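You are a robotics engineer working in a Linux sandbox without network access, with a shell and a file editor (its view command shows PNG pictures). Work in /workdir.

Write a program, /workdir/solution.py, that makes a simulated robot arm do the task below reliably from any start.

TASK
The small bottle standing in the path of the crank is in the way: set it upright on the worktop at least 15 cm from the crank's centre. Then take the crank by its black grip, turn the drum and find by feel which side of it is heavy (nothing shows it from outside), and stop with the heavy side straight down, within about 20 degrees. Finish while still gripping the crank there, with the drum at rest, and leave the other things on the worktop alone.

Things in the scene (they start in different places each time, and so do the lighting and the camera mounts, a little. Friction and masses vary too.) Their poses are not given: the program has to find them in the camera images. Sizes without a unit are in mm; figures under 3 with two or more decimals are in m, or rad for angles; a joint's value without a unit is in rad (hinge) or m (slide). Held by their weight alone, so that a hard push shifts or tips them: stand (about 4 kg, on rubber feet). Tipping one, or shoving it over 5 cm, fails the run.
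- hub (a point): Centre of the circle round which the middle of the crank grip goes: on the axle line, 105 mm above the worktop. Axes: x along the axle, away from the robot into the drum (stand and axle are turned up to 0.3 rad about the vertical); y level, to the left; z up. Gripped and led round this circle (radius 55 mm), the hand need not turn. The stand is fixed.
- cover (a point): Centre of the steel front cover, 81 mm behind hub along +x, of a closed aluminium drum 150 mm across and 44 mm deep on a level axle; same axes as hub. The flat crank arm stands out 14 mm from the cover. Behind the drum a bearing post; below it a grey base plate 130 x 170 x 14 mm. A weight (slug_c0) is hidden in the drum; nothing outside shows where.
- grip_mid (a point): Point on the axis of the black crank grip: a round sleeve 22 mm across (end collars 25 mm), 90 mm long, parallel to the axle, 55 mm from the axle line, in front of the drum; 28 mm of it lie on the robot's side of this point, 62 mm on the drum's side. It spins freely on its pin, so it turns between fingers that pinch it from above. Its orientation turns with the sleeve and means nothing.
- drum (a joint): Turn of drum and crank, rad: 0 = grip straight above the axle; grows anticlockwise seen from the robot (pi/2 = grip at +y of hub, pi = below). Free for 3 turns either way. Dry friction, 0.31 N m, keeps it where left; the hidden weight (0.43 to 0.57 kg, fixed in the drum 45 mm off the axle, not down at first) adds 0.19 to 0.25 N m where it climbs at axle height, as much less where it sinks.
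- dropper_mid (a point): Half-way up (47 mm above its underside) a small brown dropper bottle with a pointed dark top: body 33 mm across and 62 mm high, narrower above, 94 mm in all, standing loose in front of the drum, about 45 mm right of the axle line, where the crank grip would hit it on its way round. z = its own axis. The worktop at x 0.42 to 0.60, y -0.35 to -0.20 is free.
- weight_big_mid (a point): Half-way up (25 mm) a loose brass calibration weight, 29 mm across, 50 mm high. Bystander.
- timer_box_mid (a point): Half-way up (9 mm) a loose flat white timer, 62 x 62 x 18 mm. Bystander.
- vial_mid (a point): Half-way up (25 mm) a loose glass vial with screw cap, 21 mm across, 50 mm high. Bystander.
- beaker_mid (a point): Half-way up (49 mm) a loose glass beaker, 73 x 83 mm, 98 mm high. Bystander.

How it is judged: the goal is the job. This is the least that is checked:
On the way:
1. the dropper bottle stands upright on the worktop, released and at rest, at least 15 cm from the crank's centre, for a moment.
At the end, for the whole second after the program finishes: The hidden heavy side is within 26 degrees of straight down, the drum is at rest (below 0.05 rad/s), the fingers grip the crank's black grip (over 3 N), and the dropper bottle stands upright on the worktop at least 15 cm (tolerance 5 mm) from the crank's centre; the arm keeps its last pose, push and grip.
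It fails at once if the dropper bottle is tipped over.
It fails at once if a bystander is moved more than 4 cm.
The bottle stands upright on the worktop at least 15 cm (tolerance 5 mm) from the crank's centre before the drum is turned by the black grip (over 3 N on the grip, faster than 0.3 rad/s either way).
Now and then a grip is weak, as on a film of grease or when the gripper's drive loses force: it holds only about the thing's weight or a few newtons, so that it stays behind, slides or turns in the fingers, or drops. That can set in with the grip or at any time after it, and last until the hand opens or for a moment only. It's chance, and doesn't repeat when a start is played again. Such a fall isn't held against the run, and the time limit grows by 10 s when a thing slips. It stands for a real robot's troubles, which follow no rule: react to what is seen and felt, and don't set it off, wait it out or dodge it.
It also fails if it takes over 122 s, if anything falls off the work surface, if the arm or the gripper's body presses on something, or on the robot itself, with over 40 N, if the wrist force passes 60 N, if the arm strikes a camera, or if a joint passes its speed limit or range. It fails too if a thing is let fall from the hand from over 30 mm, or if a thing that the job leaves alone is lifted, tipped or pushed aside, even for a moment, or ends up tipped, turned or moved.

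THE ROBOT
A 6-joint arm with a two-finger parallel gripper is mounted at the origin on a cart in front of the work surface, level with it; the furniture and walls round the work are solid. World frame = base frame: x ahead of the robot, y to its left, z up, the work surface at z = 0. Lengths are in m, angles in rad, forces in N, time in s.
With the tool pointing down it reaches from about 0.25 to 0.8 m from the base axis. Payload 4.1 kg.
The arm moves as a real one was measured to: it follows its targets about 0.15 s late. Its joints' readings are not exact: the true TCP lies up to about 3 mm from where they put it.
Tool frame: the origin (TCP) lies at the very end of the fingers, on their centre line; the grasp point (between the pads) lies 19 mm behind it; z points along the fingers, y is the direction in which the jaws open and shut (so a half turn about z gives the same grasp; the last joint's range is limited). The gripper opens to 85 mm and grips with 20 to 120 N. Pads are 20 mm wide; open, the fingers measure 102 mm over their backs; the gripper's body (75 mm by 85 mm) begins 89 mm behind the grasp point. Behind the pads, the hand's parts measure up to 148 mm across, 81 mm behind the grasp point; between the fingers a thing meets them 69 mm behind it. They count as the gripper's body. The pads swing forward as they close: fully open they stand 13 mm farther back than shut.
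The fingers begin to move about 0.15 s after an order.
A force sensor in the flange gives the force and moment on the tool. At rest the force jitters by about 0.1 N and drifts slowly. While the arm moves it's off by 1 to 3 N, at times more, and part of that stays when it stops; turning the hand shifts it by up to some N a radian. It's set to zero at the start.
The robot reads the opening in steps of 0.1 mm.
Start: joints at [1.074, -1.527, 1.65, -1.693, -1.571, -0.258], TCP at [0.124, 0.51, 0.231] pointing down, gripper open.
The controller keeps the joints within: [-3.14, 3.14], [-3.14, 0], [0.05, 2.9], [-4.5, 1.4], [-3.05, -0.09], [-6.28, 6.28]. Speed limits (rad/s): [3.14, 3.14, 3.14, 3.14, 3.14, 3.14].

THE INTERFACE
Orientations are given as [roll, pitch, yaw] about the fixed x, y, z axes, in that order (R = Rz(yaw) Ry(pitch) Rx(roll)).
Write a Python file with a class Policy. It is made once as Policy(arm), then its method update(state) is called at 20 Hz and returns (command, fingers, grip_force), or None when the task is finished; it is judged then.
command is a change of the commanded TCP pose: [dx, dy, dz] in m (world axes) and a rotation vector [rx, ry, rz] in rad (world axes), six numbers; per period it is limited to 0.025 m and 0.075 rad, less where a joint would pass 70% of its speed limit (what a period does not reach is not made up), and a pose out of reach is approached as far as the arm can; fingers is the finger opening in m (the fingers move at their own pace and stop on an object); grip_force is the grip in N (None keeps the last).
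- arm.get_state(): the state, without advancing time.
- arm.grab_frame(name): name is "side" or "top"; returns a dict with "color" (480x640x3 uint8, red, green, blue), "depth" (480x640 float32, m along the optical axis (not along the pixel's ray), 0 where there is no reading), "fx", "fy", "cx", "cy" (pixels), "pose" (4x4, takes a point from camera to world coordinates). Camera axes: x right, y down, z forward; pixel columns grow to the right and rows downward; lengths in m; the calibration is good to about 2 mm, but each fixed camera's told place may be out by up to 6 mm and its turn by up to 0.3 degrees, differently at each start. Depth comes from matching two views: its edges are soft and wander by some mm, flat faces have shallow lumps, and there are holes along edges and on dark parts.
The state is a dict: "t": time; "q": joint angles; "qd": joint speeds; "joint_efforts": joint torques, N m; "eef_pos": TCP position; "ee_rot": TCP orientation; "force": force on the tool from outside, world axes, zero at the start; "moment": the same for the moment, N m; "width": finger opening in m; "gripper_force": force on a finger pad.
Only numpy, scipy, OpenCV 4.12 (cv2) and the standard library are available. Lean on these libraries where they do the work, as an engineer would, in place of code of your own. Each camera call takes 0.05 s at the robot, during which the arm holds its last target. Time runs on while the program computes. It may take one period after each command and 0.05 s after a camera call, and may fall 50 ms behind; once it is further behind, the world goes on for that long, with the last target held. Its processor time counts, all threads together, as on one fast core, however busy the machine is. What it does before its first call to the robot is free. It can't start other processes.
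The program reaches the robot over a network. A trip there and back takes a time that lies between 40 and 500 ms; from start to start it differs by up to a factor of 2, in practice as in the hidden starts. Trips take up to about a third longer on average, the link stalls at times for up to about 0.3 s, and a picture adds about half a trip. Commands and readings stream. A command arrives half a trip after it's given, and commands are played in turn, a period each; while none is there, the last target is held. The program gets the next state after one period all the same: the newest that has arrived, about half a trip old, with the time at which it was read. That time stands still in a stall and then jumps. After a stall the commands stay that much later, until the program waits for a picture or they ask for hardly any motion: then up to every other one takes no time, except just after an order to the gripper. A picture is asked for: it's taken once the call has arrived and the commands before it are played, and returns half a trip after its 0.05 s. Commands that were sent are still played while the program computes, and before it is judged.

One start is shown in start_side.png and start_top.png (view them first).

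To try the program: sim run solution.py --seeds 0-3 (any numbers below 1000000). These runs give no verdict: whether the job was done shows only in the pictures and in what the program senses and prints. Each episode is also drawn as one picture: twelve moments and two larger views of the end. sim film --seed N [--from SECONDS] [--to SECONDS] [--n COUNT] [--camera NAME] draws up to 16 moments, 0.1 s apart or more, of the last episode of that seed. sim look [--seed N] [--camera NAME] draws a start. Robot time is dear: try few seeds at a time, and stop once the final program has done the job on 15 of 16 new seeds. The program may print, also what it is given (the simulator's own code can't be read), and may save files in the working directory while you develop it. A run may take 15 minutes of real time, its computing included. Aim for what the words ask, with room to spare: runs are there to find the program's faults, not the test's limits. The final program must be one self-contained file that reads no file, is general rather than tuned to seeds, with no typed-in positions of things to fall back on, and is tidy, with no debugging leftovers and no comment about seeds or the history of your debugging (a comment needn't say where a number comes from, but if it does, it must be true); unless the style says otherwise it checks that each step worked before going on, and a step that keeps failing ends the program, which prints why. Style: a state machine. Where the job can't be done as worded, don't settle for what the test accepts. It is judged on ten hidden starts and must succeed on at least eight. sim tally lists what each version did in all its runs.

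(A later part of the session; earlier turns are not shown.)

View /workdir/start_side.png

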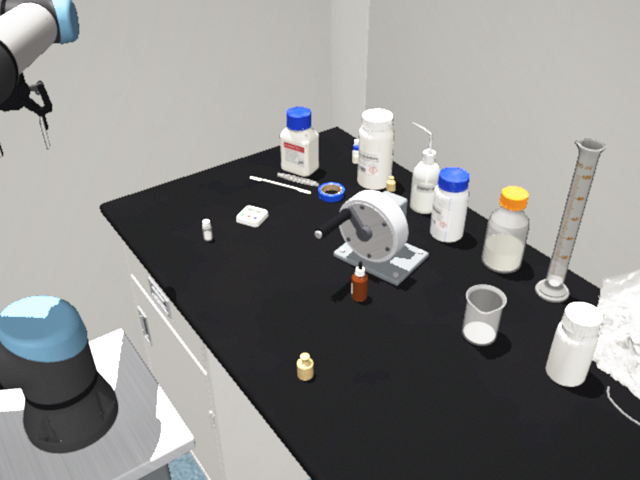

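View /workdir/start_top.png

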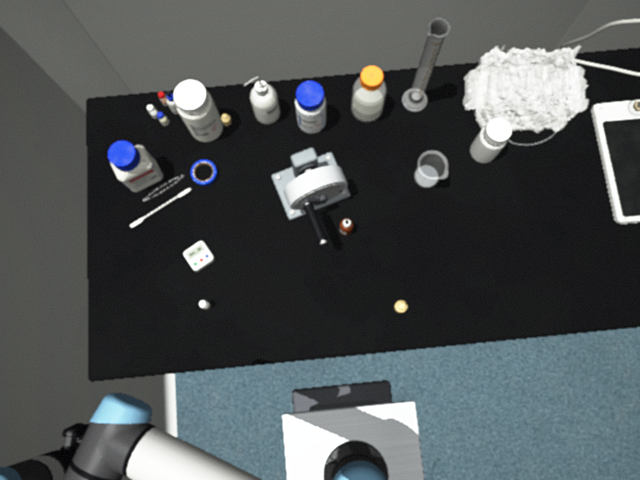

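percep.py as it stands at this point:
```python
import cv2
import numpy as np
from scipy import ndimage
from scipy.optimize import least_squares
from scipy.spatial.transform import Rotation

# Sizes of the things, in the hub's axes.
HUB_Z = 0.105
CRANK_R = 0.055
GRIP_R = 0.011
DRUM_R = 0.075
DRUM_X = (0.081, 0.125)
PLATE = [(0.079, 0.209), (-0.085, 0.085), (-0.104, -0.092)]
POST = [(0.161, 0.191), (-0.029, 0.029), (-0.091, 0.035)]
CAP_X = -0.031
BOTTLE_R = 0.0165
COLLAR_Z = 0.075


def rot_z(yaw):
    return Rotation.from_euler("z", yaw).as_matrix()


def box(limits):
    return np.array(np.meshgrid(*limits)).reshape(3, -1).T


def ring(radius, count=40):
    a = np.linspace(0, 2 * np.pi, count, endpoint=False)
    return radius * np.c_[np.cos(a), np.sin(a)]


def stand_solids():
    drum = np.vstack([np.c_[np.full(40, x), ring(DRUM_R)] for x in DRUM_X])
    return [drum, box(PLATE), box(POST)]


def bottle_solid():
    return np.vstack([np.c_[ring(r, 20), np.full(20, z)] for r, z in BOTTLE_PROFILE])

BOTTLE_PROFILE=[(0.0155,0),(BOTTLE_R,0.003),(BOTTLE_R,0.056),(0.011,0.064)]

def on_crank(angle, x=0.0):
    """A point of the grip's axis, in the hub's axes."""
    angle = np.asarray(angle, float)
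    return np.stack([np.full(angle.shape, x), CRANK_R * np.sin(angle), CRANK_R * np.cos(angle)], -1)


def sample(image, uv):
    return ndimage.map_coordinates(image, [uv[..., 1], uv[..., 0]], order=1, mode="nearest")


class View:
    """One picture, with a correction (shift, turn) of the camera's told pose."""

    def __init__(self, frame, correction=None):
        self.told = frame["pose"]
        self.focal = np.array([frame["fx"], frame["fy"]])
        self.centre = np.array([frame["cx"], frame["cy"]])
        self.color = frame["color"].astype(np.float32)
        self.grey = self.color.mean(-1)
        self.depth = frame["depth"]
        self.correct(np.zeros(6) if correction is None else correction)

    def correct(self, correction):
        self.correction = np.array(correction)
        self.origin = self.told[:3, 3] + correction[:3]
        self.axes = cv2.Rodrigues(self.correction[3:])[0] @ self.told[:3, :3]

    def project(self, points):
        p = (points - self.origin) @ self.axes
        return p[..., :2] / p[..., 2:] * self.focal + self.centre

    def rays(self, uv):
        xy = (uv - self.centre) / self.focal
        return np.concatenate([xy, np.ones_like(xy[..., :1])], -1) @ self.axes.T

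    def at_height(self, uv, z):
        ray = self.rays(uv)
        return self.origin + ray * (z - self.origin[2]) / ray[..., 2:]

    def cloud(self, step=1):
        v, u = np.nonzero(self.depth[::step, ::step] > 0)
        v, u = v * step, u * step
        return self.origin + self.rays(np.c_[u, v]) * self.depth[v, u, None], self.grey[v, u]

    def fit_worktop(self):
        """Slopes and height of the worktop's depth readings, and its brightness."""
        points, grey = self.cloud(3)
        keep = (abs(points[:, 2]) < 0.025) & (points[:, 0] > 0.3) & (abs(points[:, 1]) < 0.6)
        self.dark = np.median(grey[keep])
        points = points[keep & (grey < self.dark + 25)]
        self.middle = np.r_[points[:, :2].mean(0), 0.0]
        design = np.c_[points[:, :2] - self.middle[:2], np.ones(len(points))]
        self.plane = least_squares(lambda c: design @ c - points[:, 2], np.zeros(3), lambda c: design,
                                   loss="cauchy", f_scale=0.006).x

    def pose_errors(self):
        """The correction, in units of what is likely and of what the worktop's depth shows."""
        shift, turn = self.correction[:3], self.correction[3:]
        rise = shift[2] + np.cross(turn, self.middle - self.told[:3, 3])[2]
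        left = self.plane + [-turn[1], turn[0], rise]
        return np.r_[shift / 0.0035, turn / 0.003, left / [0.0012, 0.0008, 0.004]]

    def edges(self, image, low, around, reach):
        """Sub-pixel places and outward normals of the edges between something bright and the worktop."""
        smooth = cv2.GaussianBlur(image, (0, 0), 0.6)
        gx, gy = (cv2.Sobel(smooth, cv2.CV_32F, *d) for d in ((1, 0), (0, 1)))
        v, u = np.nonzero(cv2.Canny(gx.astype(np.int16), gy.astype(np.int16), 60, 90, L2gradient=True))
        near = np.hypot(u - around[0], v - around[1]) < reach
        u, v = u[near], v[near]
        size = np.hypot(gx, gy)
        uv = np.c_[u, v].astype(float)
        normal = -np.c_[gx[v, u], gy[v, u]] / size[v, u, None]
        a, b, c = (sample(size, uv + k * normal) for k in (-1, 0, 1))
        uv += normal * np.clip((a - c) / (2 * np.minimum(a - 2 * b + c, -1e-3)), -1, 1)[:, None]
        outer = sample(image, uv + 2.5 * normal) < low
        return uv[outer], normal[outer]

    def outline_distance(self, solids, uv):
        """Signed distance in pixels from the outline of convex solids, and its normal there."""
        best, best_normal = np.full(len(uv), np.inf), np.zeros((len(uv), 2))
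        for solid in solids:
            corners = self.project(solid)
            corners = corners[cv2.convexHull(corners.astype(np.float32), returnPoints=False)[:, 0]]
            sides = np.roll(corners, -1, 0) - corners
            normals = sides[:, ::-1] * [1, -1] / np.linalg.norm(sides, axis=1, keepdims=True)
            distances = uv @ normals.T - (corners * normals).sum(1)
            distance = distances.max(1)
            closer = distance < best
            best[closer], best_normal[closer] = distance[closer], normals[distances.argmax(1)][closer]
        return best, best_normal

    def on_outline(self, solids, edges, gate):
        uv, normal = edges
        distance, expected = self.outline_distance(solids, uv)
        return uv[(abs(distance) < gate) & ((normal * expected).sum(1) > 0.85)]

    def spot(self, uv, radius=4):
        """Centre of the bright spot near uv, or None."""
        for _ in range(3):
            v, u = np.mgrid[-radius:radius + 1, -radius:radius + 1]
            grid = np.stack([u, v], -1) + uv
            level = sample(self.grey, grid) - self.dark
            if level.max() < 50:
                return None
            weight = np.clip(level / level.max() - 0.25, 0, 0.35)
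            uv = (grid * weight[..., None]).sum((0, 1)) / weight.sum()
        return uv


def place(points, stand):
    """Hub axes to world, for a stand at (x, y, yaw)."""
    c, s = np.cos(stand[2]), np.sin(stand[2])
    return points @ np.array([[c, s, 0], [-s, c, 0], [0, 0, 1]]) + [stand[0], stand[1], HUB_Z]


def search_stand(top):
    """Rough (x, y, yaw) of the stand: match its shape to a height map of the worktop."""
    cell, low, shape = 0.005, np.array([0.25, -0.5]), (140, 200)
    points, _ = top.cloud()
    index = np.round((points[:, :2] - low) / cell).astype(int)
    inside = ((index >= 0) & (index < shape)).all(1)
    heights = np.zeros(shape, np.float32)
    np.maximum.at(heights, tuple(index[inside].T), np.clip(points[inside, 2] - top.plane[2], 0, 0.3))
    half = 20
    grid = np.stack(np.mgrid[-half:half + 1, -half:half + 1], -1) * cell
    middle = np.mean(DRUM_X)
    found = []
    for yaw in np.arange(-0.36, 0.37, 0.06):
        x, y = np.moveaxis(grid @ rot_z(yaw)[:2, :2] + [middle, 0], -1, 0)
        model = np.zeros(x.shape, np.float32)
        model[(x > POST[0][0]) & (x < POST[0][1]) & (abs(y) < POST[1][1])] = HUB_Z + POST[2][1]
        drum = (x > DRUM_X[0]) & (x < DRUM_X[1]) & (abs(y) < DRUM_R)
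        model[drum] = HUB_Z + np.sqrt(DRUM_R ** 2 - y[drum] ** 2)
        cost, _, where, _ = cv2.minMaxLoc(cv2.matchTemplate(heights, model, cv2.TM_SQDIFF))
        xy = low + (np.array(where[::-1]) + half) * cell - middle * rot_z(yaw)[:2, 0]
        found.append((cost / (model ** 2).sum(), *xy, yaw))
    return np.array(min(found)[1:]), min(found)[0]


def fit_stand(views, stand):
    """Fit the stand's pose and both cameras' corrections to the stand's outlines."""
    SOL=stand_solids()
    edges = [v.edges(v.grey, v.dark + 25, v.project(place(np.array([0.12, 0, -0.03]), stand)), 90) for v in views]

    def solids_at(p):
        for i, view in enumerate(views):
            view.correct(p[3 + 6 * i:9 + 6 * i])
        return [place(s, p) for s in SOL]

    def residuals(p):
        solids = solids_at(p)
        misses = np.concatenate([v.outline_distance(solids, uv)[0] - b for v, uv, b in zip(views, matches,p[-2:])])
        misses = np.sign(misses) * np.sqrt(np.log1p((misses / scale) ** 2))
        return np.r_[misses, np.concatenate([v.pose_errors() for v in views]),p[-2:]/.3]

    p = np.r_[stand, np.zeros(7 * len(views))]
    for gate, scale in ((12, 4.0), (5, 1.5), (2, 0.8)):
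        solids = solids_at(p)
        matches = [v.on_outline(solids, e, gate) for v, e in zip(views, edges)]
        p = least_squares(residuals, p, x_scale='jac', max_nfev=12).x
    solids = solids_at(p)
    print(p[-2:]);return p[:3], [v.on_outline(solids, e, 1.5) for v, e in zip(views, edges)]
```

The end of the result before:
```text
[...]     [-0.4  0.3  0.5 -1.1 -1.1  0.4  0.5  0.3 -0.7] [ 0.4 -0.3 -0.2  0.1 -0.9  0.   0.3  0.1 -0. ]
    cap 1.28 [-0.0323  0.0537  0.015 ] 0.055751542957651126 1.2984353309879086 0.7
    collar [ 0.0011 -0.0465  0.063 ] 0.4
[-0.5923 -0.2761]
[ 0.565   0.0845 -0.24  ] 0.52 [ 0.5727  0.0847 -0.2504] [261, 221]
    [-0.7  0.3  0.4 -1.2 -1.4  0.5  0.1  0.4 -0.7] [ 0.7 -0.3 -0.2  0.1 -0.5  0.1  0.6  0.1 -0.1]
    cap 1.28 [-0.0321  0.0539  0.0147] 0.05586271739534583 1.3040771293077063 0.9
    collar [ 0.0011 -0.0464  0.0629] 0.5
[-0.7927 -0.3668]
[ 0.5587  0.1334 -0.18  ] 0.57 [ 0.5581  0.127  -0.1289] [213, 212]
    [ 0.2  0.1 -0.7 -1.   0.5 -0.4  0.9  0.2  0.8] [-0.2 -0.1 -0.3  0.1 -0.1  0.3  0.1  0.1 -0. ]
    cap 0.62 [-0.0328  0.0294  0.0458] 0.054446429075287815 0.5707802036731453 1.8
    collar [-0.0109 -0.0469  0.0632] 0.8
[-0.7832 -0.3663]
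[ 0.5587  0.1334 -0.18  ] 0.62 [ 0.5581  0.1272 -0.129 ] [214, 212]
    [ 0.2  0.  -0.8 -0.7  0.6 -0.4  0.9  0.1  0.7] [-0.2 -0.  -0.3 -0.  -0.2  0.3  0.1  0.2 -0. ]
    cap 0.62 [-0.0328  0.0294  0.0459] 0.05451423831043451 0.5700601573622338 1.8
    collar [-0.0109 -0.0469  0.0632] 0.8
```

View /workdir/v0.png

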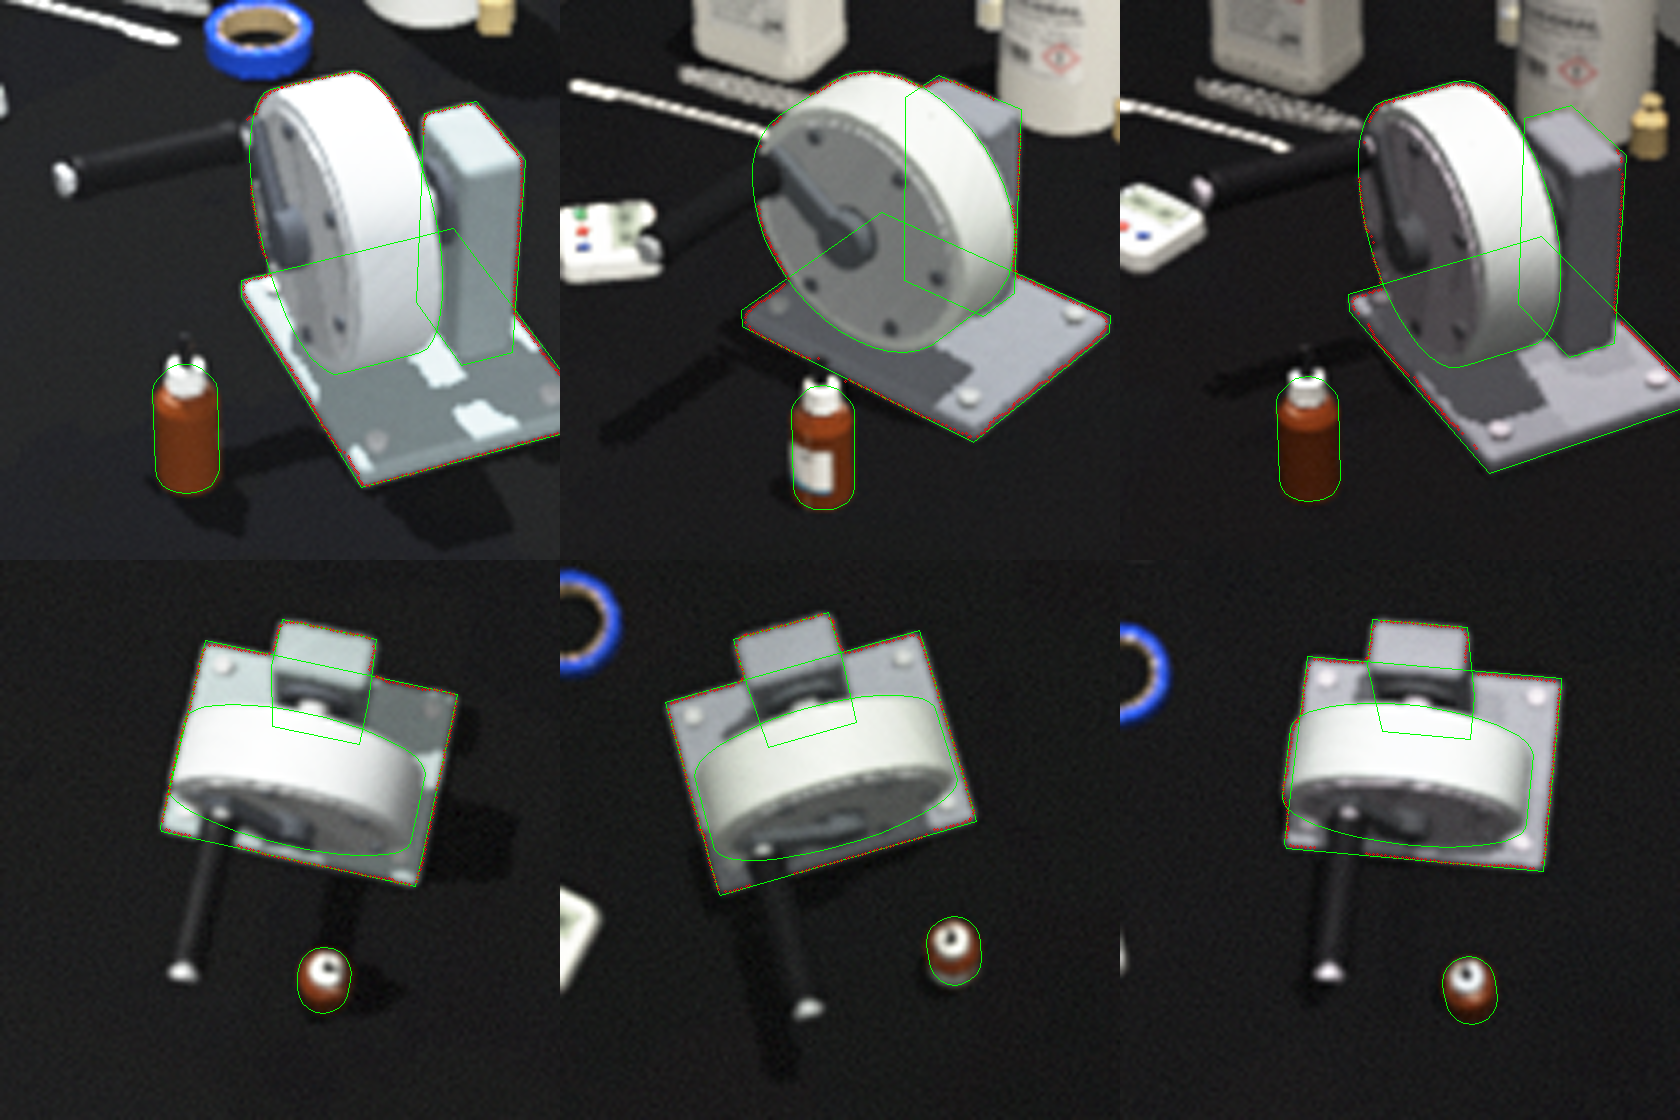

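```bash
cd /workdir; sed -i 's/print(p\[-2:\]);//; s/^CAP_X = .*/CAP_X = -0.0326/; s/^COLLAR_Z = .*/COLLAR_Z = 0.064/' percep.py; cat > exp_body.py <<'E'

import pickle
DT=0.05
def hand(jaw,lean=0.0):
    y=np.array([np.cos(jaw),np.sin(jaw),0]);z=np.array([0,0,-1.])
    R=np.c_[np.cross(y,z),y,z]
    return Rotation.from_rotvec(y*lean)*Rotation.from_matrix(R)
class Policy:
    def __init__(s,arm):
        s.arm=arm;s.g=None;s.log=[];s.tag='';s.w=.085;s.f=20;s.pics={}
    def update(s,st):
        s.st=st
        if s.g is None:
            s.p=np.array(st['eef_pos']);s.R=Rotation.from_euler('xyz',st['ee_rot']);s.g=s.run()
        p,R=s.p.copy(),s.R
        try: next(s.g)
        except StopIteration:
            pickle.dump((s.log,s.pics,s.info),open('/workdir/data/exp_%d.pkl'%(s.info['stand'][0]*1e4),'wb'));return None
        s.log.append(dict(st,cmd=s.p.copy(),tag=s.tag,wc=s.w,th=getattr(s,'th',0)))
        return np.r_[s.p-p,(s.R*R.inv()).as_rotvec()],s.w,s.f
    def move(s,p,R=None,v=.25,tmin=.5):
        R=s.R if R is None else R
        p0,R0=s.p.copy(),s.R;rv=(R*R0.inv()).as_rotvec()
        n=int(max(tmin,1.6*np.linalg.norm(p-p0)/v,1.6*np.linalg.norm(rv)/1.0)/DT)
        for i in range(1,n+1):
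            k=.5-.5*np.cos(np.pi*i/n);s.p=p0+k*(p-p0);s.R=Rotation.from_rotvec(k*rv)*R0;yield
    def wait(s,t):
        for i in range(int(t/DT)):yield
    def pic(s,name):
        s.pics[name]={n:s.arm.grab_frame(n) for n in('side','top')}
    def zero(s):
        F=[]
        for i in range(8):F.append(s.st['force']);yield
        s.F0=np.mean(F,0)
    def run(s):
        s.pic('start');V=[View(s.pics['start'][n]) for n in('side','top')]
        for v in V:v.fit_worktop()
        stand,m=fit_stand(V,search_stand(V[1])[0]);top=V[1]
        a=np.arange(0,6.28,.02);P=place(on_crank(a,CAP_X),stand)
        i=np.minimum(*[sample(cv2.GaussianBlur(v.grey,(0,0),1),v.project(P)) for v in V]).argmax();th=a[i]
        c=top.color;vv,uu=np.nonzero((c[...,0]-c[...,2]>25)&(c[...,0]>1.5*c[...,1]))
        W=top.at_height(np.c_[uu,vv],.045);W=W[np.linalg.norm(W[:,:2]-stand[:2],axis=1)<.12].mean(0);W[2]=COLLAR_Z
        b=top.at_height(top.spot(top.project(W),7),COLLAR_Z+.004)
        s.info=dict(stand=stand,th=th,b=b,corr=[v.correction for v in V]);print(s.info)
        R=hand(stand[2]-.6,.22);print('tool z',R.as_matrix()[:,2])
        if R.as_matrix()[1,2]<0:R=hand(stand[2]-.6,-.22)
        z=R.as_matrix()[:,2];g=np.r_[b[:2],.040]+z*.019
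        s.tag='approach';s.w=.065
        yield from s.move(g-z*.03+[0,0,.17],R,.35)
        yield from s.move(g-z*.03+[0,0,.06],R,.2)
        yield from s.move(g,R,.1);yield from s.wait(.8);s.pic('around')
        s.tag='close';s.w=0;yield from s.wait(1.5)
        s.tag='lift';yield from s.move(g+[0,0,.008]);yield from s.wait(.6);s.pic('lifted')
        s.tag='carry';R2=Rotation.from_euler('z',-np.pi/2-(stand[2]-.6))*R;z2=R2.as_matrix()[:,2]
        mid=np.r_[(b+rot_z(stand[2])@[-.015,-.07,0])[:2],.048]
        yield from s.move(mid+z2*.019,R2,.1)
        yield from s.move(np.array([.52,-.26,.048])+z2*.019,R2,.15);yield from s.wait(.6);s.pic('carried')
        s.tag='lower';yield from s.move(s.p-[0,0,.009],v=.01);yield from s.wait(.6)
        s.w=.07;yield from s.wait(1.)
        s.tag='up';yield from s.move(s.p+[0,0,.2]);s.pic('placed')
        R=hand(stand[2]-np.pi/2);A=rot_z(stand[2]);s.w=.05
        def tcp(t,x=0):return place(on_crank(t,x),stand)-[0,0,.019]
        yield from s.move(tcp(0,-.075)+[0,0,.08],R);yield from s.move(tcp(0,-.075),R);yield from s.wait(1.5)
        s.th=0
        def spin(w,ang,fn):
            done=0;v=0
            while done<ang:
                v=min(v+2*DT,abs(w),np.sqrt(2*2*(ang-done))+.02);done+=v*DT;s.th+=np.sign(w)*v*DT;s.p=fn();yield
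                if s.stop:return
        s.stop=False
        for w,ang in((.8,4*np.pi),(-.8,2*np.pi),(-1.6,2*np.pi)):
            s.tag='air%.1f'%w;yield from spin(w,ang,lambda:tcp(s.th,-.075));s.tag='rest';yield from s.wait(1.2)
        s.tag='to';s.th=th
        yield from s.move(tcp(0,-.075)+[0,0,.06]);yield from s.move(tcp(th)+[0,0,.07]);yield from s.move(tcp(th),v=.1);s.w=.034
        yield from s.wait(.8);s.tag='zero';yield from s.zero();s.pic('sleeve')
        s.off=np.zeros(3)
        def follow(radial_only=True,gain=1e-4):
            F=A.T@(s.st['force']-s.F0);r=on_crank(s.th)/CRANK_R
            if np.linalg.norm(F)>28:s.stop=True
            if radial_only:F=r*(F@r)+[F[0],0,0]
            s.off+=gain*DT*F
            return tcp(s.th)+A@s.off
        s.tag='pinch';s.f=40
        for i in range(80):
            s.w=max(.034-.005*DT*i,.018);s.p=follow(False,2e-4);yield
        s.w=0;yield from s.wait(.7);print('off',s.off,s.st['width'],s.st['gripper_force'])
        r=A@on_crank(th)/CRANK_R;p0=s.p.copy()
        for nm,d in(('pr',r),('px',A[:,0])):
            s.tag=nm
            for k in(1,-1,0):
                yield from s.move(p0+d*.0006*k,tmin=.3);yield from s.wait(.6)
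        for w,ang in((.4,1.5),(.8,4*np.pi-1.5),(-.8,4*np.pi)):
            if s.stop:break
            s.tag='turn%.1f'%w;yield from spin(w,ang,follow);s.tag='rest2';yield from s.wait(1.5);print(s.off,s.stop)
        s.tag='open';s.w=.04;yield from s.wait(1.5);s.pic('end')
E
cat percep.py exp_body.py > exp.py; sim run exp.py --seeds 0; ls pics data
```

```text
seed 0: ran (112.6 s, 0.25 s of it while the program computed)
  peaks (forces smoothed over 0.04 s; joint_speed as a share of its limit): {'wrist_N': 23.72, 'joint_speed': 0.29}
  printed:
    {'stand': array([ 0.55146188,  0.04360058, -0.29456671]), 'th': np.float64(1.0), 'b': array([0.54475657, 0.0061046 , 0.068     ]), 'corr': [array([ 0.00168974,  0.00011652,  0.00161626, -0.00246853, -0.00426429,
           -0.00093809]), array([-1.68807163e-03, -1.15911959e-04, -8.06175702e-04, -4.72316733e-05,
           -3.47491974e-04, -1.45340515e-04])]}
    tool z [ 0.17020557  0.1365805  -0.97589745]
    off [-8.47988021e-05  8.67938043e-05  2.58718730e-04] 0.019388000000000002 39.12693606689572
    [-0.00011562  0.00018224  0.00020694] False
    [-0.0025174  -0.00031012  0.00053614] False
    [-0.00196389 -0.00056333 -0.0003178 ] False
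seed 0 drawn, picture: /workdir/pics/film_7_0.png
1 run
data:
exp_5514.pkl
f0_581.pkl
f1_338.pkl
f2_506.pkl
f3_721.pkl
f4_249.pkl
f5_162.pkl

pics:
film_7_0.png
```

View /workdir/pics/film_7_0.png

```bash
cd /workdir; cat > plot.py <<'E'
import numpy as np,cv2
COL=[(0,0,220),(0,150,0),(220,0,0),(0,0,0),(200,0,200),(0,160,220)]
def panel(t,Y,title,W=1900,H=230,lim=None,tags=None):
    Y=np.asarray(Y,float).reshape(len(t),-1);im=np.full((H,W,3),255,np.uint8)
    lo,hi=lim or (np.nanmin(Y),np.nanmax(Y));hi+=1e-9
    X=lambda a:(60+(a-t[0])/(t[-1]-t[0])*(W-70));Yp=lambda a:(H-15-(a-lo)/(hi-lo)*(H-30))
    def ticks(a,b,n):
        s=10**np.floor(np.log10((b-a)/n));s*=next(k for k in(1,2,5,10) if (b-a)/(s*k)<=n);return np.arange(np.ceil(a/s)*s,b,s)
    for v in ticks(lo,hi,9):
        y=int(Yp(v));cv2.line(im,(60,y),(W,y),(225,)*3);cv2.putText(im,'%.3g'%round(v,8),(2,y+4),0,.4,(0,0,0))
    for v in ticks(t[0],t[-1],30):
        x=int(X(v));cv2.line(im,(x,0),(x,H),(225,)*3);cv2.putText(im,'%g'%round(v,3),(x,H-2),0,.4,(0,0,0))
    if tags is not None:
        k=0
        for i in range(len(t)):
            if i==0 or tags[i]!=tags[i-1]:
                x=int(X(t[i]));cv2.line(im,(x,0),(x,H),(150,)*3);cv2.putText(im,tags[i],(x,28+12*(k%3)),0,.4,(90,90,90));k+=1
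    for j in range(Y.shape[1]):cv2.polylines(im,[np.c_[X(t),np.clip(Yp(np.nan_to_num(Y[:,j])),-5,H+5)].astype(np.int32)],False,COL[j%6],1,cv2.LINE_AA)
    cv2.putText(im,title,(70,12),0,.5,(0,0,0));return im
E
cat > a1.py <<'E'
from plot import *;from percep import *;import pickle,sys
log,pics,info=pickle.load(open(sys.argv[1],'rb'))
G=lambda k:np.array([l[k] for l in log]);t=G('t');tag=list(G('tag'));A=rot_z(info['stand'][2])
F=G('force')@A;M=G('moment')@A;P=G('eef_pos');C=G('cmd')
i0=tag.index('pinch')-10
def fig(sl,name,extra=[]):
    T=t[sl];cv2.imwrite(name,np.vstack([panel(T,F[sl],'F hub xyz',tags=tag[sl],H=340),panel(T,M[sl],'M'),panel(T,(P[sl]-place(np.zeros(3),info['stand']))@A,'P',lim=(-.1,.1)),panel(T,np.c_[G('width')*1e3,G('gripper_force'),G('wc')*1e3][sl],'w,gf'),panel(T,(G('joint_efforts')[sl]-G('joint_efforts')[sl].mean(0))[:,:4],'tau')]+extra))
fig(slice(0,i0),'v0.png')
sl=slice(i0,None);Q=(P+[0,0,.019]-place(np.zeros(3),info['stand']))@A;th=np.unwrap(np.arctan2(Q[:,1],Q[:,2]));F0=F[i0:i0+10].mean(0);Fz=F-F0
Ft=Fz[:,1]*np.cos(th)-Fz[:,2]*np.sin(th);Fr=Fz[:,1]*np.sin(th)+Fz[:,2]*np.cos(th)
fig(sl,'v1.png',[panel(t[sl],np.c_[Ft,Fr][sl],'Ft Fr',H=300)])
from scipy.signal import correlate
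print(np.diff(t).max(),np.percentile(np.diff(t),[1,10,50,90,99]))
for i in range(1,len(t)):
    if tag[i]!=tag[i-1]:print(tag[i-1],round(t[i],2),np.round((P-C)[i-1]*1e3,2),F[i-1].round(2),log[i]['width'])
ims=[]
for k in('around','lifted','carried','sleeve'):
    v=View(pics[k]['side']);c=v.project(info['b'] if k!='carried' else np.array([.52,-.26,.06])).astype(int)-[80,100]
    ims.append(cv2.resize((255*(v.color[c[1]:c[1]+160,c[0]:c[0]+160,::-1]/255)**.6).astype(np.uint8),None,fx=3,fy=3,interpolation=cv2.INTER_CUBIC))
cv2.imwrite('v2.png',np.vstack([np.hstack(ims),np.hstack([pics[k]['top']['color'][:,80:560,::-1] for k in('around','placed','carried','sleeve')])]))
E
python3 a1.py data/exp_5514.pkl
```

View /workdir/v0.png

View /workdir/v1.png

View /workdir/v2.png

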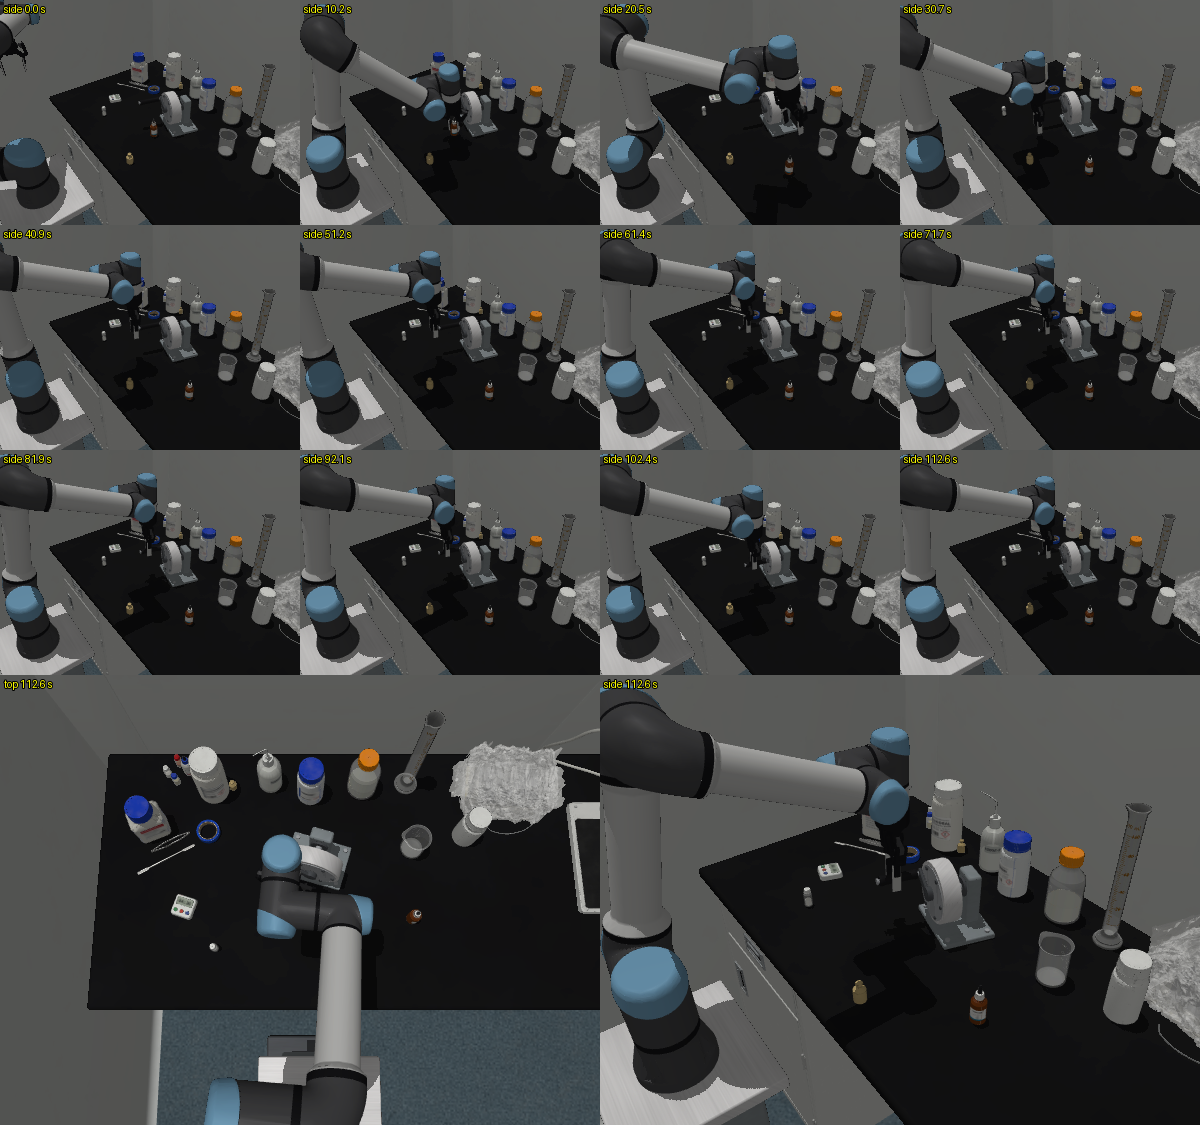

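```text
0.9333 [0.05 0.05 0.05 0.05 0.05]
approach 6.93 [0.   0.01 0.01] [ 3.84 -0.82  1.81] 0.064976
close 9.2 [ 0.15 -0.03  0.17] [ 4.   -0.88  3.6 ] 0.031964000000000006
lift 10.25 [-0.02  0.01 -0.08] [ 4.08 -0.99  0.77] 0.031964000000000006
carry 14.85 [-0.04  0.11 -0.04] [ 6.81 -4.07  0.69] 0.031964000000000006
lower 18.55 [-0.01  0.01 -0.  ] [ 7.19 -4.55  2.11] 0.069954
up 24.65 [-0.    0.01 -0.01] [ 7.49 -6.43  0.26] 0.050042
air0.8 40.65 [ -5.84 -19.36  -3.93] [ 7.34 -6.01 -0.35] 0.050042
rest 41.8 [0.   0.   0.01] [ 7.55 -6.32 -0.31] 0.050042
air-0.8 49.95 [ 4.04 13.22 -1.87] [ 7.41 -5.83 -0.07] 0.050042
rest 51.1 [-0.01  0.01 -0.  ] [ 7.45 -5.56  0.16] 0.050042
air-1.6 55.7 [ 4.4  14.21 -2.27] [ 7.26 -6.48  0.07] 0.050042
rest 56.85 [-0.01  0.02  0.  ] [ 7.32 -6.   -0.33] 0.050042
to 59.8 [0.   0.02 0.01] [ 7.59 -5.92  0.28] 0.03406
zero 60.2 [-0.01  0.   -0.01] [ 7.57 -5.78  0.54] 0.03406
pinch 65.61 [0.07 0.02 0.01] [ 8.44 -5.69 -0.26] 0.019388000000000002
pr 68.01 [0.09 0.02 0.02] [ 8.76 -6.06 -0.19] 0.019388000000000002
px 70.41 [ 0.09 -0.03 -0.02] [ 8.98 -6.02 -0.89] 0.019388000000000002
turn0.4 74.26 [2.34 6.79 6.19] [ 8.53 -0.81  3.36] 0.019388000000000002
rest2 75.76 [0.53 0.69 0.41] [9.32 0.76 2.73] 0.019388000000000002
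turn0.8 89.91 [ -4.43 -14.97  15.68] [ 6.23 -8.8  -0.6 ] 0.019257000000000003
rest2 91.41 [-0.04 -0.19  0.01] [ 6.82 -8.39  0.77] 0.019257000000000003
turn-0.8 107.41 [  1.41   6.29 -13.76] [ 8.88 -1.48 -8.84] 0.019257000000000003
rest2 108.91 [-0.25  0.68 -0.6 ] [ 8.8  -0.38 -7.99] 0.019257000000000003
```

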